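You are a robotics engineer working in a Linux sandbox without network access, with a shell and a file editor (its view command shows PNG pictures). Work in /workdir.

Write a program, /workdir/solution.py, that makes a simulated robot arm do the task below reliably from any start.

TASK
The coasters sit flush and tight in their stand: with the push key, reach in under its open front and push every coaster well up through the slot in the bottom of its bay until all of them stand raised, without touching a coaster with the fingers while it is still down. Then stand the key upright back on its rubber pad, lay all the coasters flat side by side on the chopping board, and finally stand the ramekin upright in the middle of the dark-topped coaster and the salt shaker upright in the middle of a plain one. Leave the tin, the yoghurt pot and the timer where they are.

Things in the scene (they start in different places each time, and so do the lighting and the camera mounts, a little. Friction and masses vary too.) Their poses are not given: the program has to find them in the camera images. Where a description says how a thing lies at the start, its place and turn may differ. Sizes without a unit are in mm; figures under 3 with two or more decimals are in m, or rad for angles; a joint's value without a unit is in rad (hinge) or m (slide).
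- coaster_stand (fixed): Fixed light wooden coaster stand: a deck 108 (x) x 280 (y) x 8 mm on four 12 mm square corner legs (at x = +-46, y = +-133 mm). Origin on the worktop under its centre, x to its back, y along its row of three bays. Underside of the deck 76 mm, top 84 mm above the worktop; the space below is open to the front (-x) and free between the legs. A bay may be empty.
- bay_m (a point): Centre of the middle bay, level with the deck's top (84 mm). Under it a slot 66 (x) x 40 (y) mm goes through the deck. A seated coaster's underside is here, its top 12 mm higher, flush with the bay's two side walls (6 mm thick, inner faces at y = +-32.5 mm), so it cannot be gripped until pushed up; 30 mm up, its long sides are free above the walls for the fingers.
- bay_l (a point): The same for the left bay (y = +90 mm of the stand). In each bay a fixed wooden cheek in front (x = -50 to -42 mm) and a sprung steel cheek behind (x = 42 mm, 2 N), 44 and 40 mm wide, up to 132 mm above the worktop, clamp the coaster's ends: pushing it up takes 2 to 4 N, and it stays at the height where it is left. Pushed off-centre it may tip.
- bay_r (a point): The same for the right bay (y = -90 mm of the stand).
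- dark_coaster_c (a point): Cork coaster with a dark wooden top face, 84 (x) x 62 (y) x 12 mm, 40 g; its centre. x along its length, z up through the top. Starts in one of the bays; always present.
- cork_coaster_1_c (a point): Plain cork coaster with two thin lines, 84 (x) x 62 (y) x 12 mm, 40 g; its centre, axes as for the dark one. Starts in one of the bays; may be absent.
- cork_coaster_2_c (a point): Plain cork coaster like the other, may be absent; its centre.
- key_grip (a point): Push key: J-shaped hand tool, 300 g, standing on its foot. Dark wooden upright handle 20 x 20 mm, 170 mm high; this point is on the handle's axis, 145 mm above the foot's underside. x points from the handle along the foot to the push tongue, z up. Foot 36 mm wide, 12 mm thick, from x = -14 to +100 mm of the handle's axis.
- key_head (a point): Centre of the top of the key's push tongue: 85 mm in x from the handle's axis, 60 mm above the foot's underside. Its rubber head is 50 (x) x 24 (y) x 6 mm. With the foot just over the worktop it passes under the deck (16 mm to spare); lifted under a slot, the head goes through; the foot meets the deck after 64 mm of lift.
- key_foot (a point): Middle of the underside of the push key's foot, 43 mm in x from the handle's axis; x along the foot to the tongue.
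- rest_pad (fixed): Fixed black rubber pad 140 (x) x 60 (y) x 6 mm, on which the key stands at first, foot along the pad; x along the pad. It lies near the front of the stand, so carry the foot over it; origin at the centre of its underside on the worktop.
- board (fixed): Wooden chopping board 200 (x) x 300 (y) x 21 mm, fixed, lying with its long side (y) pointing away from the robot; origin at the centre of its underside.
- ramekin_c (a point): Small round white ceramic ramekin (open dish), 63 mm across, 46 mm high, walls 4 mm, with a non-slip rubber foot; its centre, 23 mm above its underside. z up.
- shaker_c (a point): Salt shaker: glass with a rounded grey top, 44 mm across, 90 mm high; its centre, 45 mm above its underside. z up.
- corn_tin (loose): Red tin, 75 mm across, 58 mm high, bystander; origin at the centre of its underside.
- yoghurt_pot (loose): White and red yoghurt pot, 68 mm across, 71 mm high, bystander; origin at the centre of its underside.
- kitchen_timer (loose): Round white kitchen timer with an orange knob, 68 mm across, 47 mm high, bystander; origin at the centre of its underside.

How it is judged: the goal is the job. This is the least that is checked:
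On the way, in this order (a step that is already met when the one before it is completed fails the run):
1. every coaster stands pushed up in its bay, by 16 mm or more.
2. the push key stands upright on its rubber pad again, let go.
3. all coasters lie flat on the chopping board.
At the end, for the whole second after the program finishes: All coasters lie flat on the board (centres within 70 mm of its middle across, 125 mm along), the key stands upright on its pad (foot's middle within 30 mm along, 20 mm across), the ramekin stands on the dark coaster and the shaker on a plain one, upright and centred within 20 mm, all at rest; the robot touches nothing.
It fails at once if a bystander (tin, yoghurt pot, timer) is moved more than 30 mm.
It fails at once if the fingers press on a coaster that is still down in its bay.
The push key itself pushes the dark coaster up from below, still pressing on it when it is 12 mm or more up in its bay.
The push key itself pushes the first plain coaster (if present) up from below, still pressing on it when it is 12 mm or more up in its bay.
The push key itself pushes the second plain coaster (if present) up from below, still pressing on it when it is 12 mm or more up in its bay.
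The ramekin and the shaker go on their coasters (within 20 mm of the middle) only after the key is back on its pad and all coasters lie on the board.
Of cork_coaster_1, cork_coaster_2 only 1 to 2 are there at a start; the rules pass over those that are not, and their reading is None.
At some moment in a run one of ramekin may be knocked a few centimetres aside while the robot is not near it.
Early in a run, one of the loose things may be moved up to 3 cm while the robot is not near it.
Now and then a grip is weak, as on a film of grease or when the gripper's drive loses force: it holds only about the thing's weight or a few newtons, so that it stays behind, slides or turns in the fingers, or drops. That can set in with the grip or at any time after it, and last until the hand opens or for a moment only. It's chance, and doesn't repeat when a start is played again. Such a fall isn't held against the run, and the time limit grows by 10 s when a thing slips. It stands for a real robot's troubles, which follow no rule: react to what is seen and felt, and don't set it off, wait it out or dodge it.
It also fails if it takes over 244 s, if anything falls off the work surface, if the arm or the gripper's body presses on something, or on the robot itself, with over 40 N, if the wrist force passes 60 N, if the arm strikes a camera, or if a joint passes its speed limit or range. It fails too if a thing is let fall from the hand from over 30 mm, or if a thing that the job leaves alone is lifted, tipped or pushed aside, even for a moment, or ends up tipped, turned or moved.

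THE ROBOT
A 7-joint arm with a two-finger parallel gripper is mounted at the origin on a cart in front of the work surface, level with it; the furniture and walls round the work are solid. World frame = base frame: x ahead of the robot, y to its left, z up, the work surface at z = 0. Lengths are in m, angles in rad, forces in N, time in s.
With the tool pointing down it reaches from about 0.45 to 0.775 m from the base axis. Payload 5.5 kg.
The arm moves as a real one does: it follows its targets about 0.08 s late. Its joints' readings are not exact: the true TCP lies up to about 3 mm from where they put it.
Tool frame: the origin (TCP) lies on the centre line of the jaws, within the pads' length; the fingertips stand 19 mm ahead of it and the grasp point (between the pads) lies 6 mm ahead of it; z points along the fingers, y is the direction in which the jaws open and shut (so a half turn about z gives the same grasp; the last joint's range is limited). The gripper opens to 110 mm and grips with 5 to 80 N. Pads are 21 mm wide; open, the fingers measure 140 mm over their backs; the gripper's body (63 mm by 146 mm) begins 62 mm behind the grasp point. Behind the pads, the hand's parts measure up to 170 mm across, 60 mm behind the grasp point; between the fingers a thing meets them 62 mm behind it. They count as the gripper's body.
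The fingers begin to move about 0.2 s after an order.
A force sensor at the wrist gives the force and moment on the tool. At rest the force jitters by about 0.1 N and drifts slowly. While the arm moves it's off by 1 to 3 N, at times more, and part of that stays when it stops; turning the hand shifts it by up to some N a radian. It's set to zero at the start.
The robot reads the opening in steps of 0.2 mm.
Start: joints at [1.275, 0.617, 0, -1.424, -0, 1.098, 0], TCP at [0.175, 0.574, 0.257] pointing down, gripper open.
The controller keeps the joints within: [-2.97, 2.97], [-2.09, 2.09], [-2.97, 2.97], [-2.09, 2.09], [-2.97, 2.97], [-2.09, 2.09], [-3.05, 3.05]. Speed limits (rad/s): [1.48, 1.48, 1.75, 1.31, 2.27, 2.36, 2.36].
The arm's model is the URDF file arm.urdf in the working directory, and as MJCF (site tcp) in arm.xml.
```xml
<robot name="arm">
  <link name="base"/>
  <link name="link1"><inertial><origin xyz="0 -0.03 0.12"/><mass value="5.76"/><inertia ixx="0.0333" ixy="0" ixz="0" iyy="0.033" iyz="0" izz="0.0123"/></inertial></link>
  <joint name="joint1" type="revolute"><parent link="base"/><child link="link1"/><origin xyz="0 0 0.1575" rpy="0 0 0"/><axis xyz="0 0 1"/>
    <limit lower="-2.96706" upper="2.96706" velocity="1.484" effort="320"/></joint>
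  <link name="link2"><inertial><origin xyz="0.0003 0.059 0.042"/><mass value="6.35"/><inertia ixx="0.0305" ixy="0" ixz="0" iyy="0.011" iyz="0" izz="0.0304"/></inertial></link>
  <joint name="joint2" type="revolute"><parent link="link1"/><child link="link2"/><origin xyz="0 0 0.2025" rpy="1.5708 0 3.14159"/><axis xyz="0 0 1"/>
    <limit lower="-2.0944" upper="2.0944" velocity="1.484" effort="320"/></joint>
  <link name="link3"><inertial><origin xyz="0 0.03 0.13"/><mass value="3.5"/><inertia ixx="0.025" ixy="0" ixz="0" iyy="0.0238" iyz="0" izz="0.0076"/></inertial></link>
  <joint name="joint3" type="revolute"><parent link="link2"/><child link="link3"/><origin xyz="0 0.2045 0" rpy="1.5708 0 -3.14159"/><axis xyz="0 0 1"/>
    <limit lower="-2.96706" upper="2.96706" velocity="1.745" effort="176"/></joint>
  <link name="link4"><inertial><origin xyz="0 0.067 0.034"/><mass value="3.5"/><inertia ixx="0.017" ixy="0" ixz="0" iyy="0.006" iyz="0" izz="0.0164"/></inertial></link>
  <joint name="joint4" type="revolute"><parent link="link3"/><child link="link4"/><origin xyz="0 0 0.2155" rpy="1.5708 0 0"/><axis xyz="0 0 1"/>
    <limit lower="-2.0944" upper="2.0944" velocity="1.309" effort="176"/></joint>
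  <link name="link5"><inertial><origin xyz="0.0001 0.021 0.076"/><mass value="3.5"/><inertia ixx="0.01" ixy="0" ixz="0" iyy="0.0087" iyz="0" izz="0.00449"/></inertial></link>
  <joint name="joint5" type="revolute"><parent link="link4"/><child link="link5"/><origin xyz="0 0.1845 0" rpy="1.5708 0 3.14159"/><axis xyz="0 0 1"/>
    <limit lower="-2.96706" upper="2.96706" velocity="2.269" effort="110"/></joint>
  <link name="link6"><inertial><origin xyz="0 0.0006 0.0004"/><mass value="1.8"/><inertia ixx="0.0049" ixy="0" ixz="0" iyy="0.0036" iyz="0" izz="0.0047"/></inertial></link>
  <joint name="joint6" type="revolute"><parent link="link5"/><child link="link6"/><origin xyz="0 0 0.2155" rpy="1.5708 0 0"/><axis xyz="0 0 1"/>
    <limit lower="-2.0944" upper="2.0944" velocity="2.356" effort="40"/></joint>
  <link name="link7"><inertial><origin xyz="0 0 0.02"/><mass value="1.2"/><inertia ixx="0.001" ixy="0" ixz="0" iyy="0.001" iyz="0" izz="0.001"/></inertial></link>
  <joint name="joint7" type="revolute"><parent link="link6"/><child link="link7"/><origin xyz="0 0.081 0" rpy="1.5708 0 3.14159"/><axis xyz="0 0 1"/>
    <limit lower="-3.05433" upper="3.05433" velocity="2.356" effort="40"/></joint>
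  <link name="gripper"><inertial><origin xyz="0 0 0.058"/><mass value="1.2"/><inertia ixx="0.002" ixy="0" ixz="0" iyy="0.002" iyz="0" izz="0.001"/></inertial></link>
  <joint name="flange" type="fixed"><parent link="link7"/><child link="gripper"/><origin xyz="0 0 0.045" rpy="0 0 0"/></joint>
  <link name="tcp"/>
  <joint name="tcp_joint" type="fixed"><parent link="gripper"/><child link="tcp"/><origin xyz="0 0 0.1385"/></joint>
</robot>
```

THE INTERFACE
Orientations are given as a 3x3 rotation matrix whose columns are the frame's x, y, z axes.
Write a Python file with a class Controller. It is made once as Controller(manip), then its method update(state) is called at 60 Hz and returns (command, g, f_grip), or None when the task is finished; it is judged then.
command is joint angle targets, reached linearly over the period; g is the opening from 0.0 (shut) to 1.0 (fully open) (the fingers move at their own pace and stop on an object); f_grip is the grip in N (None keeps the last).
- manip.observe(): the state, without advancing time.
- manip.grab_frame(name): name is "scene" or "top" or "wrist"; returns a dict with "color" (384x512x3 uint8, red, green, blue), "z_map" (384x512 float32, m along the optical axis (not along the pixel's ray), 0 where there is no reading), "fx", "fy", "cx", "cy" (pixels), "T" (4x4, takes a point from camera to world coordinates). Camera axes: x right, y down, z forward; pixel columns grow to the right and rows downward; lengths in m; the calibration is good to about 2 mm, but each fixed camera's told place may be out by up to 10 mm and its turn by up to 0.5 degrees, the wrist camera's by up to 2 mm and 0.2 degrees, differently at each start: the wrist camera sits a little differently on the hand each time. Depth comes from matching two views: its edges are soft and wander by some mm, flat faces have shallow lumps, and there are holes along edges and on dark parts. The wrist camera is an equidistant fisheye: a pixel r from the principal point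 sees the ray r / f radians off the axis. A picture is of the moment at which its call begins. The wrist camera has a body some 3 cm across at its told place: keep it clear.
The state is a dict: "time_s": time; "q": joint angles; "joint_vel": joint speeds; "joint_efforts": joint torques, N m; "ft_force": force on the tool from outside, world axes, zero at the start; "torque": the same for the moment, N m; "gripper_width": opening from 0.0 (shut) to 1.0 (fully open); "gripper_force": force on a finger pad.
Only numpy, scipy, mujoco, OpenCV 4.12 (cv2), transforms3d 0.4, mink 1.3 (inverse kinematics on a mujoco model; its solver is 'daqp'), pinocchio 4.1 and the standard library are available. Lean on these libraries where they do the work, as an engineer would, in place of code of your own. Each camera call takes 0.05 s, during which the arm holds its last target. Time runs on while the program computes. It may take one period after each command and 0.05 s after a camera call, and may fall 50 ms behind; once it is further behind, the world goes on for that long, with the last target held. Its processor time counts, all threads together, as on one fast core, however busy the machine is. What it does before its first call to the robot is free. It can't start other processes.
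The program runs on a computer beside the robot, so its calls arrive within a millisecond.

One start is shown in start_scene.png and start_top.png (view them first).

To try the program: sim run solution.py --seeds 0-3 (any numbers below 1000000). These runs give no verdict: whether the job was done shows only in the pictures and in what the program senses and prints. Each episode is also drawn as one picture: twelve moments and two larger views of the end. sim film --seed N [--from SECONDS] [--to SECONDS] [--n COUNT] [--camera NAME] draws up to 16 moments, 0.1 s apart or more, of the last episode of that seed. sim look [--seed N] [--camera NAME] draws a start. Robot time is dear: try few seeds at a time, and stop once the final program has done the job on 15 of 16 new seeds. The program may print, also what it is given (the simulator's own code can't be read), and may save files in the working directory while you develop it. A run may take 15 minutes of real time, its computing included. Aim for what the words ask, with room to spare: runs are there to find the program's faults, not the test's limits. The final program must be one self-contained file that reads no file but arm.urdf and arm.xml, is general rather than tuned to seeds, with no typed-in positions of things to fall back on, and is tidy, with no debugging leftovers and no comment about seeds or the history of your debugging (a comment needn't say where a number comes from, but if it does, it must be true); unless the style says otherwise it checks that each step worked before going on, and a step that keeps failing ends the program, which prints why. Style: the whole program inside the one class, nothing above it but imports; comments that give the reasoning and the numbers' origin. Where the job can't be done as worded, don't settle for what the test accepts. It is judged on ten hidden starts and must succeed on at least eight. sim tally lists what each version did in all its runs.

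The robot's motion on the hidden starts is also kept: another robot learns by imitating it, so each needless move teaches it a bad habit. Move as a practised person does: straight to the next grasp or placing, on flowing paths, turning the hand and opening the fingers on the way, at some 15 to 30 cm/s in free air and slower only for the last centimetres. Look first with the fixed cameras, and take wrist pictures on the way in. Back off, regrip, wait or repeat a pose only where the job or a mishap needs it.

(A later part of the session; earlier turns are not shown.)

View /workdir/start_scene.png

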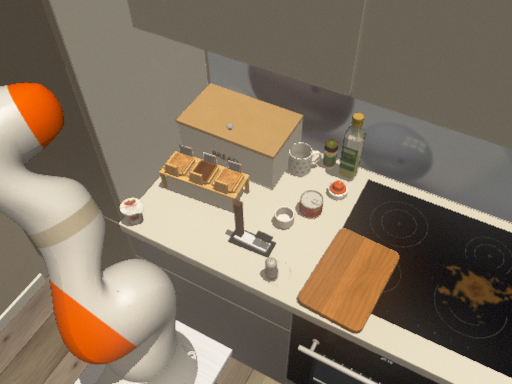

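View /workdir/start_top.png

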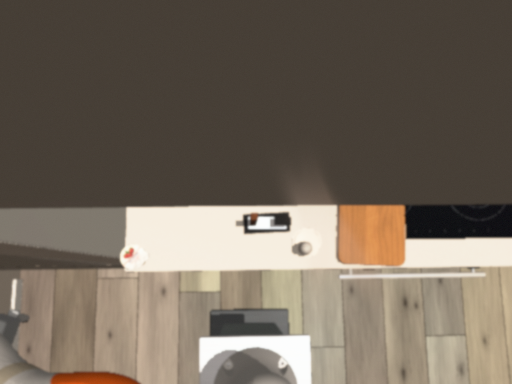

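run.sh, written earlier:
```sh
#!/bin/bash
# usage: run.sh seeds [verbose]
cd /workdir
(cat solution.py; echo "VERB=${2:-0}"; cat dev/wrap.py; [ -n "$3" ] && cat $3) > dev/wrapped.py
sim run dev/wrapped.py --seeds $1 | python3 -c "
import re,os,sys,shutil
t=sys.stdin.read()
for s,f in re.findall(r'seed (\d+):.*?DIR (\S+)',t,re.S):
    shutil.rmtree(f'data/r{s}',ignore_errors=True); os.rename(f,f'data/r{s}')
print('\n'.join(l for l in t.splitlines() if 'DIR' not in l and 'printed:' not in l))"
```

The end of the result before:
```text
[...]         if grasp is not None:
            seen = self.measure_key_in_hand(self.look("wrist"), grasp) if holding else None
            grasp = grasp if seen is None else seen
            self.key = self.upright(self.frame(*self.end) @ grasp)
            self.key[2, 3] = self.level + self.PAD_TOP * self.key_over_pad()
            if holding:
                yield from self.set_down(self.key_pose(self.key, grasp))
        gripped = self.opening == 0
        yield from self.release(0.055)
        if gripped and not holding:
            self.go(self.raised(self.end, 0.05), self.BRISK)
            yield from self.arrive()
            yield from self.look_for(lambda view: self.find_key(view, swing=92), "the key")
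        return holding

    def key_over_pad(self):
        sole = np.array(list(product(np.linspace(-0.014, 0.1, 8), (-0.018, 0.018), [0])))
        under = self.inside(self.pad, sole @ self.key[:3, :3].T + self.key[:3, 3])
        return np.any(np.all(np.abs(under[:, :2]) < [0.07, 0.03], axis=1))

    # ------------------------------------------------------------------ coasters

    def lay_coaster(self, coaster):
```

```bash
cd /workdir; sed -n 480,1200p solution.py
```

```bash
cd /workdir; sed -n 1200,1262p solution.py; echo ......; sed -n 1725,1900p solution.py; cat dev/run.sh; cat dev/off.py
```

```text
    def lay_coaster(self, coaster):
        for _ in range(2):
            expected, hold = coaster.frame, self.choose_coaster_hold(coaster)
            self.opening = hold.opening
            yield from self.travel(self.raised(self.coaster_grip(coaster, hold), 0.05))
            yield from self.look_for(lambda view: self.find_coaster(view, coaster), f"the {coaster.name}", coaster)
            if self.is_laid(coaster) or self.load_of(coaster):
                return    # the closer look calls for another step
            if np.abs(coaster.frame - expected)[:3, 3].max() < 0.012:
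                break
        if coaster.in_bay and not coaster.up:
            raise self.Mishap("it has gone down again")
        grip = self.coaster_grip(coaster, hold)
        self.approach(grip, 0.025, upward=True)

        # The jaws square the coaster to themselves, so a roll of the hand is not passed on.
        grasp = np.linalg.inv(self.coaster_hand(hold, roll=0.0))
        discs = [[x, y, 0, 0.021, 0.006] for x in (-0.024, 0.024) for y in (-0.012, 0.012)]
        body = self.body(hold.width + 0.008, self.parts(grasp, discs))
        # Straight up until it is 16 mm over the cheeks: the smoothing starts the turn that much earlier.
        clear = self.stand[2, 3] + self.CHEEK_TOP + 0.016 + self.COASTER[2] / 2 - coaster.frame[2, 3]
        out = self.raised(grip, max(clear, 0.02) if coaster.in_bay else 0.03)

        def plan():
            self.refresh(self.look("scene"))
            place = self.coaster_place(coaster, grasp, body, grip[3])
            return place, self.free_route(out, self.raised(place, 0.04), body, self.obstacles(skip=(coaster.name,)))

        place, route = yield from self.close(self.COASTER_FORCE, hold.width, plan)
        path = self.checked(route)
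        coaster.grasp, coaster.grip = grasp, grip
        self.go(out, 0.09)
        yield from self.glide(path)
        coaster.in_bay = False
        if not self.board_known:
            before = np.linalg.inv(self.board)
            self.refine_board(self.look("wrist"))
            place = self.pose_of(self.board @ before @ self.frame(*place))
        # Coasters meet the board 1 to 3 mm earlier than their grasp says, as the wrist force showed.
        yield from self.set_down(self.raised(place, 0.002))
        coaster.frame, coaster.grasp = self.frame(*self.end) @ grasp, None
        coaster.laid_at = coaster.frame[:2, 3]
        yield from self.release(hold.width + 0.012)
        self.go(self.raised(self.end, 0.05), self.BRISK)
        yield from self.run_out(self.EASED)
        yield from self.look_for(lambda view: self.find_coaster(view, coaster), f"the {coaster.name}", coaster)
        if not self.is_laid(coaster):
            raise self.Mishap("it does not lie well on the board")
        self.say(f"{coaster.name} lies on the board")

    def coaster_hand(self, hold, roll):
        """The hand in a coaster's frame. The fingertips, 21 mm wide, end 2 mm above its
        underside, so that it can be laid down without them touching the board."""
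        height = self.TIP * np.cos(hold.lean) + 0.0105 * abs(np.sin(hold.lean)) + 0.002 - self.COASTER[2] / 2
        return self.frame(yaw=hold.spin, roll=roll) @ self.frame(hold.shift, 0, height + hold.lift, 0, hold.lean)

    def coaster_grip(self, coaster, hold):
        return self.pose_of(coaster.frame @ self.coaster_hand(hold, hold.roll))

    def choose_coaster_hold(self, coaster):
        """In its bay a coaster is taken by its long sides, the hand tipped as the cabinets
        demand. One that lies loose may also need its ends, or a hold beside its middle."""
        holds = []
        for quarter in (0, 2) if coaster.in_bay else range(4):
            spin, width = quarter * np.pi / 2, self.COASTER[1 - quarter % 2]
            if coaster.in_bay:
                # The neighbours are 28 mm away and a finger is 15 mm thick: 6 mm on each side.
                choices = product([0.012], np.radians([0, 3, 6]), np.radians([0, -10, 10, -18, 18]), [0], [0])
            else:
                level = -self.pose_of(coaster.frame @ self.frame(yaw=spin))[5]
                choices = product([0.016], (0, level), np.radians([0, -15, 15]), (0, -0.014, 0.014), (0, 0.004))
            holds += [SimpleNamespace(spin=spin, width=width, opening=width + play, roll=roll, lean=lean,
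                                      shift=shift, lift=lift) for play, roll, lean, shift, lift in choices]
        grips = np.array([self.coaster_grip(coaster, hold) for hold in holds])
        costs = [0.7 * abs(h.lean) + 3 * abs(h.roll) + 20 * abs(h.shift) + 100 * h.lift for h in holds]
        costs = costs + 0.12 * np.abs(grips[:, 3] - self.end[3])
        obstacles = self.close_obstacles(coaster)
        for opening in {hold.opening for hold in holds}:
            same = np.array([hold.opening == opening for hold in holds])
            costs[same] += 2 * self.lack_on_way_in(grips[same], 0.045, self.body(opening), obstacles)
        return holds[np.argmin(costs)]

    def coaster_place(self, coaster, grasp, body, yaw):
        """Hand pose that lays a coaster across the board, in its slot or else as near as there is room."""
        spots = np.array(list(product(np.arange(-0.04, 0.041, 0.02), coaster.slot + np.arange(-0.2, 0.2, 0.01))))
        spots = spots[np.abs(spots[:, 1]) < 0.107]
        shifts, places = np.pad(spots @ self.board[:2, :2].T, ((0, 0), (0, 4))), []
        for spin in (0, np.pi):
            middle = self.board @ self.frame(0, 0, self.BOARD_TOP + self.COASTER[2] / 2, spin)
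            places.append(self.pose_of(middle @ np.linalg.inv(grasp)) + shifts)
        places = np.vstack(places)
        obstacles = self.close_obstacles(coaster)
        del obstacles["board"]
        costs = (3 * self.lack_on_way_in(places, 0.035, body, obstacles) + 0.12 * np.abs(places[:, 3] - yaw)
                 + 30 * np.tile(np.hypot(spots[:, 0], spots[:, 1] - coaster.slot), 2))
        return places[np.argmin(costs)]

    # ------------------------------------------------------------------ ramekin and shaker

    def move_thing(self, thing, mat):
        """Stands the ramekin or the shaker on `mat`, or without one aside on the worktop."""
        for _ in range(2):
            expected, seat = self.middle(thing), self.seat(thing, mat)
            hold = self.choose_thing_hold(thing, seat)
            self.opening = hold.opening
            yield from self.travel(self.way_in(thing, self.pose_of(thing.frame @ hold.hand), 0.035))
            yield from self.look_for(lambda view: self.find_thing(view, thing), f"the {thing.name}", thing)
            # If it has been knocked aside, another hold may be needed to clear its neighbours.
            if np.linalg.norm(self.middle(thing) - expected) < 0.012:
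                break
        grip, grasp = self.pose_of(thing.frame @ hold.hand), np.linalg.inv(hold.hand)
        self.approach(grip, self.way_in(thing, grip, 0.008)[2] - grip[2], upward=True)

        if mat and thing.kind == "shaker":
            yield from self.arrive(within=0.003)
            if self.row_is_upset():
                self.go(self.way_in(thing, grip, 0.015), self.BRISK)
                yield from self.run_out()
                return

        rings = [[0, 0, z, thing.radius, thing.height / 6] for z in thing.height * np.array([1, 3, 5]) / 6]
        body = self.body(hold.width, self.parts(grasp, rings))

        def plan(start, seat):
            places, costs = self.thing_places(thing, hold, seat)
            place = places[np.argmin(costs + 0.12 * np.abs(places[:, 3] - start[3]))]
            obstacles, height = self.obstacles(skip=(thing.name,)), 0.035
            if thing.kind == "shaker":
                # The ramekin may have been knocked anywhere on the board: pass over its height.
                obstacles["board"][6] += self.COASTER[2] + self.ROUND["ramekin"][1]
                height = 0.068 if seat[2] > self.BOARD_TOP else height
            return place, self.free_route(start, self.raised(place, height), body, obstacles)

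        out = self.raised(grip, 0.03 if thing.frame[2, 2] > 0.9 else 0.06)
        if self.lack(out[None], np.array(self.parts(grasp, rings)), {"deck": self.obstacles()["deck"]})[0] > 0:
            out = self.raised(grip, 0.01)    # it reaches under the stand, and has to come out low
        place, route = yield from self.close(self.THING_FORCE, hold.width, lambda: plan(out, seat))
        path = self.checked(route)
        thing.grasp, thing.grip = grasp, grip
        self.can_regrip = lambda: np.linalg.norm(self.sent[-1][:3] - grip[:3]) < 0.03
        self.go(out, 0.10)
        yield from self.glide(path)
        if mat and thing.kind == "shaker":
            thing.frame = self.hand() @ grasp
            if not self.ramekin_has_stayed(self.look("wrist")):
                # Things go on coasters only while all of those lie on the board.
                in_order = all(self.is_laid(c) and not c.lost for c in self.coasters)
                mat = self.mat_for(thing) if in_order and not self.things["ramekin"].lost else None
                place, route = plan(self.end, self.seat(thing, mat))
                yield from self.glide(self.checked(route))
        yield from self.set_down(place)
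        thing.frame, thing.grasp = self.upright(self.frame(*self.end) @ grasp), None
        yield from self.release(self.width() + 0.018)
        self.go(self.raised(self.end, thing.frame[2, 3] + thing.height + self.TIP + 0.03 - self.end[2]), self.BRISK)
        yield from self.run_out(self.EASED)
        view = yield from self.look_for(lambda view: self.find_thing(view, thing), f"the {thing.name}", thing)
        if mat is None:
            thing.home = thing.frame[:2, 3]
            self.say(f"{thing.name} stands aside")
            return
        if thing.kind == "shaker":
            self.ramekin_has_stayed(view)
        mat.lost = not self.find_coaster(view, mat)
        if not self.is_seated(thing):
            raise self.Mishap("it does not stand in the middle of its coaster")
        self.say(f"{thing.name} stands on the {mat.name}")

    def row_is_upset(self):
        """Whether the scene camera shows the ramekin knocked so far that its coaster must have
        left the row. The shaker then waits where it stands."""
        ramekin = self.things["ramekin"]
        if not self.is_seated(ramekin):
            return False
        at, score = self.spot(self.look("scene"), ramekin, ramekin.frame[:2, 3], 0.18)
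        moved = np.linalg.norm(at - ramekin.frame[:2, 3])
        if score < 0.45 or moved < 0.03:
            return False
        self.say(f"the ramekin has been knocked {1000 * moved:.0f} mm aside")
        ramekin.frame = self.frame(*at, ramekin.frame[2, 3])
        for subject in (ramekin, *self.coasters):
            subject.lost = True
        return True

    def ramekin_has_stayed(self, view):
        """A knock on the ramekin drags its coaster along by the rubber foot, and that shoves
        the others. So if it has moved, every coaster is measured again."""
        ramekin = self.things["ramekin"]
        before = self.middle(ramekin)
        ramekin.lost = not self.find_thing(view, ramekin)
        if not ramekin.lost and np.linalg.norm(self.middle(ramekin) - before) < 0.006:
            return True
        self.say("the ramekin is not where it was left")
        for coaster in self.coasters:
            coaster.lost = True
        self.find_lost(view)
        return False

    def seat(self, thing, mat):
        """The middle of a coaster's top, or else a free place near where the thing last stood on the worktop."""
        if mat:
            return mat.frame[:3, 3] + [0, 0, self.COASTER[2] / 2]
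        offsets = np.array(list(product(np.arange(-0.16, 0.17, 0.02), repeat=2)))
        poses = np.c_[thing.home + offsets, np.full(len(offsets), self.level), np.zeros((len(offsets), 3))]
        obstacles = self.obstacles(skip=(thing.name, "worktop"), margin=0.035)
        if not self.key_is_home:
            obstacles["key's way"] = self.block(self.stand, [-0.07, 0, 0.05, 0.09, 0.12, 0.05], 0.035)
        costs = 3 * self.lack(poses, np.array([[0, 0, 0.05, thing.radius, 0.05, 0]]), obstacles)
        costs += 10 * np.linalg.norm(offsets, axis=1) + 9 * (poses[:, 0] < self.edge + 0.06)
        return poses[np.argmin(costs), :3]

    def way_in(self, thing, grip, height):
        """The pose above a grip at which the fingertips are `height` over the thing."""
        top = self.middle(thing)[2] + max(thing.radius, abs(thing.frame[2, 2]) * thing.height / 2)
        return self.raised(grip, top + self.TIP + height - grip[2])

    def thing_hold(self, thing, spin, lean, pinch):
        """A hold on a round thing, with the hand in the thing's frame. Held above its middle, it
        hangs upright even in a poor grip. A pinch takes the ramekin's 4 mm wall, which is
        curved and so keeps the pads a little further apart."""
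        height = {"ramekin": 0.034, "shaker": 0.054}[thing.kind]
        width, offset = (0.007, thing.radius - 0.002) if pinch else (2 * thing.radius, 0)
        hand = self.frame(yaw=spin) @ self.frame(0, offset, height, 0, lean) @ self.frame(0, 0, self.GRASP)
        return SimpleNamespace(hand=hand, width=width, opening=width + 0.022)

    def thing_places(self, thing, hold, seat):
        """The hand poses, all round, that stand a held thing on `seat`, and what speaks against each."""
        places = np.array([self.pose_of(self.frame(*seat, yaw) @ hold.hand) for yaw in np.radians(range(0, 360, 15))])
        costs = 2 * self.lack_on_way_in(places, 0.05, self.body(hold.width + 0.016), self.close_obstacles(thing))
        if thing.kind == "shaker":
            # The gripper hides what is behind it, and the ramekin is to be kept in view.
            away = self.things["ramekin"].frame[:2, 3] - seat[:2]
            costs += 10 * np.maximum(-away[0] * np.cos(places[:, 3]) - away[1] * np.sin(places[:, 3]), 0)
        return places, costs

    def choose_thing_hold(self, thing, seat):
        """The hold with the least turning that has room both here and at the seat. A ramekin that
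        has been knocked into a nook may need a strong lean, or a pinch on its open side. A thing
        that has fallen over is taken with the hand leaning one way and set down leaning the other."""
        if thing.frame[2, 2] > 0.7:
            spins = range(0, 360, 15)
            styles = [(lean, False) for lean in (0, 12, -12, 22, -22, 35, -35)]
            styles += [(lean, True) for lean in (0, 15, -15, 30, -30) if thing.kind == "ramekin"]
        else:
            spins, styles = (0, 180), [(lean, False) for lean in (45, -45, 55, -55, 35, -35, 65, -65, 73, -73)]
        obstacles, plans = self.close_obstacles(thing), []
        for lean, pinch in styles:
            holds = [self.thing_hold(thing, *np.radians([spin, lean]), pinch) for spin in spins]
            grips = np.array([self.pose_of(thing.frame @ hold.hand) for hold in holds])
< truncated lines 249-452 >
...self.width() < 0.8 * self.held_width:
            raise self.Mishap("it has slipped out of the fingers")
        if self.state["gripper_force"] < 0.6 * self.squeeze and self.can_regrip and self.can_regrip():
            raise self.Mishap(f"the grip has weakened to {self.state['gripper_force']:.0f} N")

    def halt(self):
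        """Drops the rest of the way and comes smoothly to a stop. It sinks no further
        than it really has, since whatever has slipped is now underneath."""
        self.held_width = self.can_regrip = None
        self.queue.clear()
        self.recent[:, 2] = np.maximum(self.recent[:, 2], min(self.sent[0][2], self.recent[0, 2]))
        self.end = self.recent[-1]
        yield from self.arrive(guard=False)
        # If it still presses on something, it gives way to the force.
        for _ in range(self.TRIES):
            force = self.state["ft_force"]
            if np.linalg.norm(force) < 0.6 * self.BUMP:
                break
            self.go(self.end + np.r_[0.003 * force / np.linalg.norm(force), 0, 0, 0], self.SLOW)
            yield from self.arrive(guard=False)

    def freeze(self):
        """Stops at once where the arm really is, which is the target of LAG ticks ago."""
        self.queue.clear()
        self.end = self.sent[0]
        self.recent[:] = self.end

    def run_out(self, extra=0):
        """Waits until `extra` ticks after the queue is used up; the smoothed hand is still under way."""
        while self.queue:
            yield from self.tick()
        for _ in range(extra):
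            yield from self.tick()

    def arrive(self, guard=True, within=2e-4):
        while self.queue or np.abs(self.sent[-1] - self.end).max() > within:
            yield from self.tick(guard)

    def set_down(self, pose):
        """Lowers the held thing to `pose`, or until the wrist feels it stand on something.
        It stops a millimetre short, for pressing that far into the support would take 30 N."""
        self.can_regrip = None
        if self.end[2] - pose[2] > 0.012:
            self.go(self.raised(pose, 0.012), 0.12)
        self.go(self.raised(pose, 0.001), 0.045)
        hanging = np.median(self.forces, axis=0)[2]
        while self.queue or np.abs(self.sent[-1] - self.end).max() > 2e-4:
            yield from self.tick(guard=False)
            # The reading is off by up to 3 N in motion, so contact needs clearly more.
            if self.state["ft_force"][2] - hanging > 6.0:
                self.freeze()
                self.go(self.raised(self.end, 0.0005), self.SLOW)
                break

    def close(self, force, width, meanwhile):
        """Ends an approach by gripping a thing of known width. The fingers take 0.2 s to start,
        so they are told just before arrival; `meanwhile` is worked out as they move."""
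        yield from self.arrive(within=0.001)
        self.opening, self.squeeze = 0.0, force
        start = self.state["time_s"]
        yield from self.arrive()
        result = meanwhile()
        widths = deque(maxlen=5)
        while self.state["time_s"] < start + 1.5:
            yield from self.tick(guard=False)
            widths.append(self.width())
            if self.state["time_s"] > start + 0.3 and len(widths) == 5 and np.ptp(widths) < 3e-4:
                break
        if abs(self.width() - width) > min(0.010, 0.6 * width):
            raise self.Mishap(f"the fingers closed to {1000 * self.width():.0f} mm")
        self.held_width = self.width()
        return result

    def release(self, opening):
        self.held_width = self.can_regrip = None
        enough = min(self.width() + 0.006, opening - 0.001)
        self.opening = opening
        for _ in range(self.RATE):
            yield from self.tick(guard=False)
            if self.width() > enough:
                return
        raise self.Stuck("the fingers do not open")

    # ================================================================== keeping clear
    # An obstacle is an upright box with rounded vertical edges:
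    #   (x, y, yaw, half x, half y, bottom, top, edge radius, margin wanted).
    # A part of the moving body is an upright cylinder grown by a ball:
    #   (X, Y, Z in the hand frame, cylinder radius, half height, ball radius).

    def block(self, frame, box, margin, radius=0.0):
        x, y, z = (frame @ [*box[:3], 1])[:3]
        return np.array([x, y, self.heading(frame), box[3], box[4], z - box[5], z + box[5], radius, margin])

    @staticmethod
    def span(xs, ys, zs, margin):
        return np.array([np.mean(xs), np.mean(ys), 0, np.ptp(xs) / 2, np.ptp(ys) / 2, *zs, 0, margin])

    def worktop(self, top, margin):
        return self.span((0, 2), (-2, 2), (-1, top), margin)

    def obstacles(self, skip=(), margin=0.025):
        found = dict(self.room, worktop=self.worktop(self.level, margin))
        found["board"] = self.block(self.board, [0, 0, 0, 0.1, 0.15, self.BOARD_TOP], 0.6 * margin)
        found["deck"] = self.block(self.stand, [0, 0, 0.104, 0.054, 0.14, 0.028], 0.005)
        found["rack"] = self.block(self.stand, [0.003, 0, 0.112, 0.057, 0.14, 0.020], margin)
        found |= {f"leg {i}": self.block(self.stand, leg, margin) for i, leg in enumerate(self.stand_boxes()[1:5])}
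        if "key" not in skip:
            corners = np.array(list(product((-1, 1), repeat=3)))
            for i, box in enumerate(self.KEY_BOXES[[0, 2]]):
                ends = self.inside(self.upright(self.key),
                                   (box[:3] + corners * box[3:]) @ self.key[:3, :3].T + self.key[:3, 3])
                ends = np.vstack([ends, ends[0] * [1, 1, 0]])
                box = np.r_[ends.max(0) + ends.min(0), np.ptp(ends, axis=0)] / 2
                found[f"key {i}"] = self.block(self.upright(self.key), box, margin)
        for name, thing in self.things.items():
            radius, half = self.spread(thing), max(thing.radius, abs(thing.frame[2, 2]) * thing.height / 2)
            half = thing.height / 2 if thing.frame[2, 2] > 0.99 else half
            found[name] = self.block(self.frame(*self.middle(thing)), [0, 0, 0, radius, radius, half], margin, radius)
        for coaster in self.coasters:
            if coaster.frame is not None:
                half = self.COASTER / 2 + [0, 0, np.abs(coaster.frame[2, :2]) @ self.COASTER[:2] / 2]
                found[coaster.name] = self.block(coaster.frame, [0, 0, 0, *half], 0.6 * margin)
        return {name: block for name, block in found.items() if name not in skip}

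    def close_obstacles(self, subject):
        """For the last centimetres, where the wrist camera has measured what is near: the stand
        in its details, and small margins to what the fingers have to work beside."""
        found = self.obstacles(skip=(subject.name, "deck", "rack"), margin=0.014)
        for name in found.keys() & {"worktop", "board", *(c.name for c in self.coasters)}:
            found[name][-1] = 0.0015 if name in ("worktop", "board") else 0.003
        margin = 0.004 if subject.kind == "coaster" else 0.012
        return found | {f"stand {i}": self.block(self.stand, box, margin) for i, box in enumerate(self.stand_boxes())}

    def stand_boxes(self):
        """The deck, the legs, and each bay's side walls, front cheek and back cheek with its post."""
        boxes = [[0, 0, 0.08, 0.054, 0.14, 0.004]]
        boxes += [[x, y, 0.038, 0.006, 0.006, 0.038] for x in (-0.046, 0.046) for y in (-0.133, 0.133)]
        for bay in self.BAYS:
            boxes += [[0, bay, 0.090, 0.042, 0.0385, 0.006], [-0.046, bay, 0.108, 0.004, 0.022, 0.024],
                      [0.049, bay, 0.108, 0.007, 0.024, 0.024]]
        return np.array(boxes)

    @staticmethod
    def parts(grasp, cylinders):
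        """A held thing's cylinders (x, y, z, radius, half height) as parts of the body."""
        return [[*(grasp @ [*c[:3], 1])[:3], c[3], c[4], 0] for c in cylinders]

    def key_parts(self, grasp):
        foot = [[x, 0, 0.006, 0.021, 0.006] for x in (0.002, 0.029, 0.057, 0.084)]
        head = [[x, 0, 0.045, 0.015, 0.015] for x in (0.072, 0.098)]
        return self.parts(grasp, foot + head + [[0, 0, 0.085, 0.012, 0.085]])

    def body(self, opening, load=()):
        """Fingers, gripper body, wrist camera, flange and wrist, with what is held."""
        fingers = [[0, side * (opening / 2 + 0.007), z, 0, 0, r]
                   for side in (-1, 1) for z, r in ((-0.009, 0.010), (0.012, 0.012), (0.036, 0.015))]
        outline = [*product([0], (-0.018, 0.018), [0.028]), *product((-0.016, 0.016), (-0.057, 0.057), [0.015])]
        palm = [[x, y, z, radius, 0.008, 0.007] for x, y, radius in outline for z in (0.069, 0.115)]
        rest = [[0, 0, 0.18, 0, 0, 0.058], [0.075, 0.017, 0.118, 0, 0, 0.024],
                [0, 0, self.WRIST, 0, 0, 0.078]]
        return np.array(fingers + palm + rest + list(load))

    def gaps(self, poses, body, blocks):
        """Clearance of each pose from each obstacle, then from the arm's own limits."""
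        arm = self.arm_of(poses)
        # Two balls stand for the forearm, and one for the wrist's bulge to the right.
        forearm = arm.wrist[:, None] + np.stack([0.07 * arm.back, 0.14 * arm.back, 0.06 * arm.right], axis=1)
        points = poses[:, None, :3] + body[:, :3] @ arm.turn.transpose(0, 2, 1)
        points = np.concatenate([points, forearm], axis=1).astype(np.float32)
        sizes = np.vstack([body[:, 3:], [[0, 0, 0.068], [0, 0, 0.068], [0, 0, 0.052]]])

        x, y, yaw, half_x, half_y, bottom, top, edge = blocks.T[:8].astype(np.float32)
        radius, half_height, ball = sizes.T[:, :, None].astype(np.float32)
        dx, dy, z = points[..., :1] - x, points[..., 1:2] - y, points[..., 2:]
        u = np.abs(dx * np.cos(yaw) + dy * np.sin(yaw)) - (half_x - edge)
        v = np.abs(dy * np.cos(yaw) - dx * np.sin(yaw)) - (half_y - edge)
        gap = self.corner_distance(self.corner_distance(u, v) - (edge + radius),
                                   np.maximum(bottom - z, z - top) - half_height) - ball
        # The wrist's joints, at 0.1 m a radian: its twist, and its bend (singular when straight).
        bend = np.arccos(np.sum(arm.back * arm.turn[:, :, 2], axis=1))
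        spare = np.minimum(2.8 - np.abs(poses[:, 3] - arm.bearing), np.minimum(bend - 0.15, 2.05 - bend))
        return np.c_[gap.min(axis=1), np.minimum(arm.length - self.FOLDED, 0.79 - arm.length), 0.1 * spare]

    @staticmethod
    def corner_distance(u, v):
        """Signed distance from a corner, given those from its two faces."""
        return np.sqrt(np.maximum(u, 0) ** 2 + np.maximum(v, 0) ** 2) + np.minimum(np.maximum(u, v), 0)

    @staticmethod
    def margins(blocks):
        return np.r_[blocks[:, 8], 0.014, 0.01]

    def lack(self, poses, body, obstacles):
        """The share of a margin that each pose uses up, at worst: 0 has room, 1 touches."""
        blocks = np.array(list(obstacles.values()))
        return np.maximum(1 - self.gaps(poses, body, blocks) / self.margins(blocks), 0).max(axis=1)

    def lack_on_way_in(self, poses, height, body, obstacles):
        return np.maximum(self.lack(poses, body, obstacles), self.lack(self.raised(poses, height), body, obstacles))

    def free_route(self, start, goal, body, obstacles):
        """An arch from one hover to the next; failing that, higher or nearer the robot."""
        middle = (start + goal) / 2
        guesses = [[], [self.raised(middle, 0.08)], [middle * [0.8, 0.8, 1, 1, 1, 1] + [0, 0, 0.1, 0, 0, 0]]]
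        return self.route(start, goal, body, obstacles, guesses, keep_low=False)

    def route(self, start, goal, body, obstacles, guesses, keep_low):
        """Short, smooth spline that keeps its margins, bent from the first guess that works."""
        blocks = np.array(list(obstacles.values()))
        margins = self.margins(blocks)
        # The ends may lie inside a margin; near them no more room is asked than they have.
        ends = self.gaps(np.array([start, goal]), body, blocks)
        scale = np.array([1, 1, 2.0 if keep_low else 1, 0.08])
        count = self.basis.shape[1]
        distance = np.linalg.norm((goal - start)[:4] * scale)

        def wanted(samples):
            along = np.linspace(0, distance, samples)[:, None]
            return np.minimum(margins, np.minimum(ends[0] + 0.3 * along, ends[1] + 0.3 * along[::-1]))

        # Length and bending are linear in the control points. Free moves leave and arrive
        # as if continuing the vertical lift before them and the descent after them.
        first, second = np.diff(np.eye(count), axis=0), np.diff(np.eye(count), 2, axis=0)
        shape = np.kron(np.vstack([first, 1.5 * second]), np.diag(scale))
        aim = np.zeros(len(shape))
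        if not keep_low:
            aim[2], aim[4 * (count - 2) + 2] = 0.12 * min(distance, 0.3), -0.12 * min(distance, 0.3)
        need, weight = wanted(len(self.basis)), 0.12 / margins

        def controls(free):
            points = np.linspace(start, goal, count)
            points[1:-1, :4] = free.reshape(-1, 4)
            return points

        def shortfall(poses):
            gaps = self.gaps(poses.reshape(-1, 6), body, blocks).reshape(-1, *need.shape)
            return weight * np.maximum(need - gaps, 0)

        def residuals(free):
            points = controls(free)
            return np.r_[shape @ points[:, :4].ravel() - aim, shortfall(self.basis @ points).ravel()]

        def jacobian(free):
            nudges = 2e-4 * np.eye(5, 6, -1)[:, None]
            values = shortfall(self.basis @ controls(free) + nudges)
            slopes = np.einsum("dtm,tk->tmkd", (values[1:] - values[0]) / 2e-4, self.basis[:, 1:-1])
            return np.vstack([shape[:, 4:-4], slopes.reshape(-1, len(free))])

        best, least = None, np.minimum(0.3 * margins, ends.min(axis=0) - 0.002)
        for vias in guesses:
            line = np.array([start, *vias, goal])[:, :4]
            along = np.r_[0, np.cumsum(np.linalg.norm(np.diff(line, axis=0) * scale, axis=1) + 1e-9)]
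            at = np.linspace(0, along[-1], count)[1:-1]
            free = np.column_stack([np.interp(at, along, column) for column in line.T]).ravel()
            fit = least_squares(residuals, free, jacobian, method="lm", max_nfev=30, ftol=3e-3,
                                x_scale=np.tile(1 / scale, count - 2))
            path = self.fine_basis @ controls(fit.x)
            gaps = self.gaps(path, body, blocks)
            found = SimpleNamespace(path=path, cost=fit.cost, lack=((wanted(len(path)) - gaps) / margins).max(),
                                    clear=np.all(gaps > least))
            if best is None or (not found.clear, found.cost) < (not best.clear, best.cost):
                best = found
            if best.clear and best.lack < 0.25:
                break
        return best

    def checked(self, route):
        if not route.clear:
            raise self.Mishap("there is no clear way")
        return route.path
```

```text
        return route.path

    # ================================================================== seeing

    def look(self, camera):
        """Takes a picture and turns it into world points."""
        shot = self.manip.grab_frame(camera)
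        view = SimpleNamespace(wrist=camera == "wrist", color=shot["color"], f=(shot["fx"], shot["fy"]),
                               centre=(shot["cx"], shot["cy"]))
        view.frame = shot["T"] if view.wrist else self.scene_fix @ shot["T"]
        depth = cv2.medianBlur(shot["z_map"], 3)
        if camera not in self.rays:
            rows, columns = np.indices(depth.shape)
            xy = (np.dstack([columns, rows]) - view.centre) / view.f
            if view.wrist:
                angle = np.linalg.norm(xy, axis=2, keepdims=True) + 1e-9
                xy = xy * np.tan(angle) / angle
            self.rays[camera] = np.dstack([xy, np.ones(depth.shape)]).astype(np.float32)
        local = self.rays[camera] * depth[..., None]
        view.xyz = cv2.transform(local, view.frame[:3])
        view.hidden = np.zeros(depth.shape, bool)
        if view.wrist:
            view.hand = self.hand()
            x, y, z = cv2.split(cv2.transform(local, (np.linalg.inv(view.hand) @ view.frame)[:3]))
            beside = np.abs(y) - self.width() / 2
            own = (z > 0.05) | ((z > -self.TIP - 0.003) & (np.abs(x) < 0.02) & (beside > -0.0035) & (beside < 0.03))
            own = cv2.morphologyEx((own & (depth > 0)).astype(np.uint8), cv2.MORPH_OPEN, np.ones((3, 3)))
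            view.hidden = cv2.dilate(own, np.ones((9, 9))) > 0
        # Soft depth edges string points out between near and far; they show as steep slopes.
        steep = cv2.morphologyEx(depth, cv2.MORPH_GRADIENT, np.ones((3, 3))) > 9 * depth / view.f[0]
        view.seen = depth > 0
        keep = view.seen & ~steep & ~view.hidden
        if view.wrist:
            keep[1::2] = keep[:, 1::2] = False    # every second pixel is plenty so close up
        view.points, view.rgb = view.xyz[keep].astype(float), view.color[keep].astype(float)
        view.warmth = self.warmth(view.rgb)
        # Green over red tells dark wood (low) from cork; the blur evens out the cork's specks.
        soft = cv2.blur(view.color, (5, 5)).astype(np.float32)
        view.tint_image = soft[..., 1] / (soft[..., 0] + 1)
        view.tint, view.loose = view.tint_image[keep], None
        if view.wrist:
            bare = (np.abs(view.points[:, 2]) < 0.007) & (view.rgb[:, 1] > 60) & (view.points[:, 0] > self.edge)
            if bare.sum() > 1500:
                self.level = np.median(view.points[bare, 2])
        return view

    def look_for(self, finder, title, subject=None):
        """Measures a thing with the wrist camera: on the move, or failing that at rest.
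        A loose `subject` that is not seen will be sought."""
        for _ in range(2):
            view = self.look("wrist")
            if finder(view):
                return view
            yield from self.arrive()
        if subject is None:
            raise self.Stuck(f"cannot find {title}")
        subject.lost = True
        raise self.Mishap(f"{title} is not where it was expected")

    def sample(self, view, image, points):
        """An image's values where world points appear; NaN where they are out of sight."""
        local = self.inside(view.frame, points.reshape(-1, 3))
        xy = local[:, :2] / np.maximum(local[:, 2:], 1e-6)
......
            return False
        coaster.frame = face @ placed
        return True

    # ------------------------------------------------------------------ loose things

    def support(self, points):
        """Height of the worktop or the board under each point."""
        on_board = np.all(np.abs(self.inside(self.board, points)[:, :2]) < (0.104, 0.154), axis=1)
        return np.where(on_board, self.board[2, 3] + self.BOARD_TOP, self.level)

    def loose_points(self, view):
        """The points that stand out from their support and belong to no fixture nor to the key."""
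        if view.loose is None:
            height = view.points[:, 2] - self.support(view.points)
            keep = np.flatnonzero((height > 0.005) & (height < 0.16) & (view.points[:, 0] > self.edge - 0.03))
            points = view.points[keep]
            fixed = self.on_stand(points)
            if view.wrist:    # sharp enough to see what has fallen onto the stand
                fixed[fixed] = self.box_distance(self.inside(self.stand, points[fixed]), self.stand_boxes()) < 0.005
            keep = keep[~fixed & (self.room_distance(points) > 0.01)
                        & (self.box_distance(self.inside(self.key, points), self.KEY_BOXES) > 0.012)]
            view.loose = SimpleNamespace(points=view.points[keep], height=height[keep],
                                         warmth=view.warmth[keep], tint=view.tint[keep])
        return view.loose

    def unclaimed(self, points, *apart_from):
        """Mask of the points that are not where some round thing is known to be."""
        free = np.ones(len(points), bool)
        for thing in self.things.values():
            if not thing.lost and not any(thing is other for other in apart_from):
                x, y, z = self.inside(thing.frame, points).T
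                free &= (np.hypot(x, y) > thing.radius + 0.005) | (z < -0.015) | (z > thing.height + 0.015)
        return free

    def spot(self, view, thing, near, reach):
        """Matched filter on the view from above: where an upright round thing fits best, and how well."""
        loose = self.loose_points(view)
        points, height, warm = loose.points, loose.height, loose.warmth > 0.10
        # For each kind: its points, the band of radii they fill, and a band they leave empty.
        own, filled, empty = {
            "pot": ((height > 0.04) & (height < 0.085), (0, 0.032), (0.046, 0.054)),
            "timer": (warm & (height > 0.02) & (height < 0.055), (0, 0.018), (0.036, 0.044)),
            "shaker": (~warm & (height > 0.055) & (height < 0.11), (0, 0.014), (0.030, 0.040)),
            "ramekin": (~warm & (height > 0.018) & (height < 0.085), (0.024, 0.033), (0.044, 0.052))}[thing.kind]
        cell = 0.004
        size = 2 * int((reach + 0.06) / cell) + 1
        index = np.round((points[own & self.unclaimed(points, thing), :2] - near) / cell).astype(int) + size // 2
        index = index[np.all((index >= 0) & (index < size), axis=1)]
        grid = np.zeros((size, size), np.float32)
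        grid[index[:, 0], index[:, 1]] = 1
        radii = cell * np.hypot(*np.mgrid[-14:15, -14:15])
        plus, minus = ((radii >= low) & (radii <= high) for low, high in (filled, empty))
        score = cv2.filter2D(grid, -1, plus / plus.sum() - minus / minus.sum(), borderType=cv2.BORDER_CONSTANT)
        score[cell * np.hypot(*(np.indices(score.shape) - size // 2)) > reach] = -1
        # A flat-topped peak is located by its middle.
        best = np.array(np.unravel_index(score.argmax(), score.shape))
        peak = np.argwhere(score >= score.max() - 0.03)
        return near + cell * (peak[np.abs(peak - best).max(axis=1) <= 4].mean(axis=0) - size // 2), score.max()

    def refresh(self, view):
        """Follows the round things that stand on the worktop, where the camera has them in plain view."""
        for thing in self.things.values():
            in_range = not view.wrist or np.linalg.norm(self.middle(thing) - view.frame[:3, 3]) < 0.35
            if in_range and thing.frame[2, 3] < 0.01 and thing.frame[2, 2] > 0.9:
                at, score = self.spot(view, thing, thing.frame[:2, 3], 0.1)
                moved = np.linalg.norm(at - thing.frame[:2, 3])
                # Less than 12 mm can be the scene camera's own scatter; the wrist camera is sharper.
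                sure = (score > 0.85) if view.wrist else (score > 0.75 * thing.score and moved > 0.012)
                if sure:
                    thing.frame = self.frame(*at, self.level)
                    if moved > 0.02:
                        self.say(f"the {thing.name} has moved by {1000 * moved:.0f} mm")

    def hint(self, subject):
        """The largest patch in the scene picture that has a lost thing's colour and no other
        owner. The dark coaster, once it has carried the ramekin, is where that is."""
        ramekin = self.things["ramekin"]
        if subject.kind == "coaster" and subject.dark and np.linalg.norm(ramekin.frame[:2, 3] - ramekin.home) > 0.1:
            return ramekin.frame[:2, 3]
        loose = self.loose_points(self.look("scene"))
        own = self.unclaimed(loose.points) & (loose.height < 0.10)
        if subject.kind == "coaster":
            own &= (loose.warmth > 0.10) & (loose.height > 0.007)
            for other in self.coasters:
                if not other.lost:
                    own &= np.linalg.norm(loose.points - other.frame[:3, 3], axis=1) > 0.06
        else:
            own &= (loose.warmth < 0.10) & (loose.height > 0.022)
        patch = loose.points[own][self.largest_patch(loose.points[own], 0.006)]
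        return np.median(patch[:, :2], axis=0) if len(patch) > (180 if subject.kind == "coaster" else 50) else None

    @staticmethod
    def profile_distance(points, profile):
        """Distance of points from the surface that a profile sweeps about z."""
        flat = np.c_[np.hypot(points[:, 0], points[:, 1]), points[:, 2]][:, None] - profile[:-1]
        sides = np.diff(profile, axis=0)
        along = np.clip((flat * sides).sum(axis=2) / (sides ** 2).sum(axis=1), 0, 1)
        return np.linalg.norm(flat - along[..., None] * sides, axis=2).min(axis=1)

    def find_thing(self, view, thing):
        """The ramekin or the shaker, by fitting its shape: standing, tilted or on its side."""
        loose, profile = self.loose_points(view), self.PROFILE[thing.kind]
        own = ((loose.warmth < 0.10) & self.unclaimed(loose.points, thing)
               & (np.linalg.norm(loose.points[:, :2] - thing.frame[:2, 3], axis=1) < 0.22))
        points = loose.points[own & (loose.height > self.HOB + 0.003)]
        to_foot = self.frame(0, 0, -thing.height / 2)

        def fit(middle):
            near = points[np.linalg.norm(points - middle[:3, 3], axis=1) < 0.065]
            frame = self.register(near, lambda p: self.profile_distance(p, profile), middle @ to_foot,
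                                  [0, 1, 2, 4, 5], thing.height / 2)
            near = self.inside(frame, near)
            gaps = self.profile_distance(near, profile)
            on = near[gaps < 0.0025]
            # Enough must be seen, all round the top or all along, and little may lie beside it.
            top = on[on[:, 2] > thing.height - 0.012]
            sectors = len(set((np.arctan2(top[:, 1], top[:, 0]) * 6 / np.pi // 1).tolist()))
            seen = len(on) > 120 and (sectors >= 6 if frame[2, 2] > 0.7 else np.ptp(on[:, 2]) > 0.7 * thing.height)
            good = seen and len(on) > 0.8 * np.sum(gaps < 0.008)
            return (np.mean(np.minimum(gaps[gaps < 0.008], 0.004)) if good else np.inf), frame

        at, score = self.spot(view, thing, thing.frame[:2, 3], 0.18)
        near = points[np.linalg.norm(points[:, :2] - at, axis=1) < thing.radius + 0.004]
        fits = [(np.inf, None)]
        if score > 0.25 and len(near) > 40:
            fits = [fit(self.frame(*at, np.percentile(near[:, 2], 97) - thing.height / 2))]
        patch = loose.points[own & (loose.height > 0.018)]
        if fits[0][0] == np.inf and len(patch) > 150:
            patch = patch[self.largest_patch(patch, 0.004)]
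            centre, along, size = self.rectangle(patch)
            top = np.percentile(patch[:, 2], 97)
            fits += [fit(self.frame(*centre, top - thing.radius, along + quarter * np.pi / 2, np.pi / 2))
                     for quarter in range(4) if abs(size[quarter % 2] - thing.height) < 0.018]
        error, frame = min(fits, key=lambda found: found[0])
        if error == np.inf:
            return False
        # It is round, so its frame is free to turn: y is kept level, for the jaws.
        axis = frame[:3, 2]
        tilt = np.arccos(np.clip(axis[2], -1, 1))
        if tilt < 0.06:
            thing.frame = self.frame(*(frame[:3, 3] + (axis - [0, 0, 1]) * thing.height / 2))
        else:
            bearing = np.arctan2(axis[1], axis[0])
            thing.frame = self.frame(*frame[:3, 3], bearing, tilt) @ self.frame(yaw=-bearing * (tilt < 0.8))
        return True
#!/bin/bash
# usage: run.sh seeds [verbose]
cd /workdir
(cat solution.py; echo "VERB=${2:-0}"; cat dev/wrap.py; [ -n "$3" ] && cat $3) > dev/wrapped.py
sim run dev/wrapped.py --seeds $1 | python3 -c "
import re,os,sys,shutil
t=sys.stdin.read()
for s,f in re.findall(r'seed (\d+):.*?DIR (\S+)',t,re.S):
    shutil.rmtree(f'data/r{s}',ignore_errors=True); os.rename(f,f'data/r{s}')
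print('\n'.join(l for l in t.splitlines() if 'DIR' not in l and 'printed:' not in l))"
import sys,os,pickle,time
os.environ['OPENBLAS_NUM_THREADS']='1'
os.chdir('/workdir');sys.path[:0]=['/workdir','/workdir/dev']
import numpy as np,cv2
from solution import Controller
np.set_printoptions(precision=4,suppress=True,linewidth=200,threshold=100000)
class M:
    def grab_frame(s,n): return s.f[n]
def mk(seed):
    d=pickle.load(open(f'data/s{seed}.pkl','rb'));m=M();m.f=d;c=Controller(m);c.state=d['st']
    c.end=c.pose_of(c.hand());return c,m
def proj(f,c,p):
    T=f['T'] if f.get('name')=='wrist' else c.scene_fix@f['T']
    l=(np.atleast_2d(p)-T[:3,3])@T[:3,:3];xy=l[:,:2]/l[:,2:]
    if f.get('name')=='wrist':
        r=np.linalg.norm(xy,axis=1,keepdims=True);xy=xy*np.arctan(r)/r
    return xy*f['fx']+[f['cx'],f['cy']]
def draw(f,c,k=3):
    im=cv2.resize(f['color'][...,::-1],None,fx=k,fy=k,interpolation=cv2.INTER_CUBIC)
    def poly(P,col): cv2.polylines(im,[(((proj(f,c,P)+.5)*k-.5)*16).astype(np.int32)],False,col,1,cv2.LINE_AA,4)
    def rect(F,x,y,z,hx,hy,col):
        C=np.array([[1,1],[1,-1],[-1,-1],[-1,1],[1,1]])*[hx,hy]+[x,y];C=np.vstack([np.linspace(a,b,12) for a,b in zip(C,C[1:])])
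        poly(np.c_[C,np.full(len(C),z)]@F[:3,:3].T+F[:3,3],col)
    rect(c.stand,0,0,.084,.054,.14,(255,0,0));rect(c.board,0,0,.021,.1,.15,(255,0,0));rect(c.pad,0,0,.006,.07,.03,(0,255,0))
    for b in c.BAYS: rect(c.stand,-.046,b,.132,.004,.022,(255,0,0))
    for b in c.KEY_BOXES: rect(c.key,b[0],0,b[2]+b[5],b[3],b[4],(0,0,255))
    for co in c.coasters:
        if co.frame is not None: rect(co.frame,0,0,.006,.042,.031,(255,255,0))
        else: rect(c.stand,0,co.bay,.096,.02,.015,(0,0,255) if co.dark else (0,255,0))
    a=np.linspace(0,6.29,30)
    for t in c.things.values():
        poly(t.frame[:3,3]+np.c_[t.radius*np.cos(a),t.radius*np.sin(a),0*a+t.height]@t.frame[:3,:3].T,{'pot':(255,0,0),'timer':(255,255,0),'shaker':(0,0,255),'ramekin':(0,160,0)}[t.kind])
    return im
import glob
def load(seed,i,nxt=False):
    f=pickle.load(open(f'data/r{seed}/f{i:03d}.pkl','rb'));m=M();m.f={f['name']:f};c=Controller(m);c.state=f['st']
    g=f
    if nxt and os.path.exists(f'data/r{seed}/f{i+1:03d}.pkl'): g=pickle.load(open(f'data/r{seed}/f{i+1:03d}.pkl','rb'))
    for k,v in g['model'].items(): setattr(c,k,v)
    return c,f
def log(seed): return np.fromfile(f'data/r{seed}/log.bin').reshape(-1,30)
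def sheet(seed,idx,k=1.5,cols=2,out='a',nxt=True):
    ims=[]
    for i in idx:
        c,f=load(seed,i,nxt)
        if f['model']['key_in_hand'] is not None and f['st']['gripper_width']<.3: c.key=c.hand()@f['model']['key_in_hand']
        im=draw(f,c,k);cv2.putText(im,f"{seed}/{i} t={f['st']['time_s']:.1f}",(10,25),0,.7,(255,255,255),2);ims.append(im)
    while len(ims)%cols: ims.append(ims[0]*0)
    cv2.imwrite(f'pics/{out}.png',np.vstack([np.hstack(ims[i:i+cols]) for i in range(0,len(ims),cols)]))
def traced(fn,name,*a):
    loc={}
    def tr(fr,ev,x):
        if fr.f_code.co_name==name:
            if ev=='return': loc.update(fr.f_locals)
            return tr
    sys.settrace(tr);r=fn(*a);sys.settrace(None);return r,loc
def at(seed,t,name='wrist'):
    ts=[]
    for i in range(len(glob.glob(f'data/r{seed}/f*'))):
        f=pickle.load(open(f'data/r{seed}/f{i:03d}.pkl','rb'));ts.append(abs(f['st']['time_s']-t)+9*(f['name']!=name))
    return int(np.argmin(ts))
def motion(seed):
    import mujoco
    L=log(seed);m=mujoco.MjModel.from_xml_path('arm.xml');d=mujoco.MjData(m);P=[];Q=[]
    for r in L:
        d.qpos[:]=r[7:14];mujoco.mj_kinematics(m,d);P.append(d.site_xpos[0].copy())
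        d.qpos[:]=r[14:21];mujoco.mj_kinematics(m,d);Q.append(d.site_xpos[0].copy())
    return L,np.array(P),np.array(Q)
```

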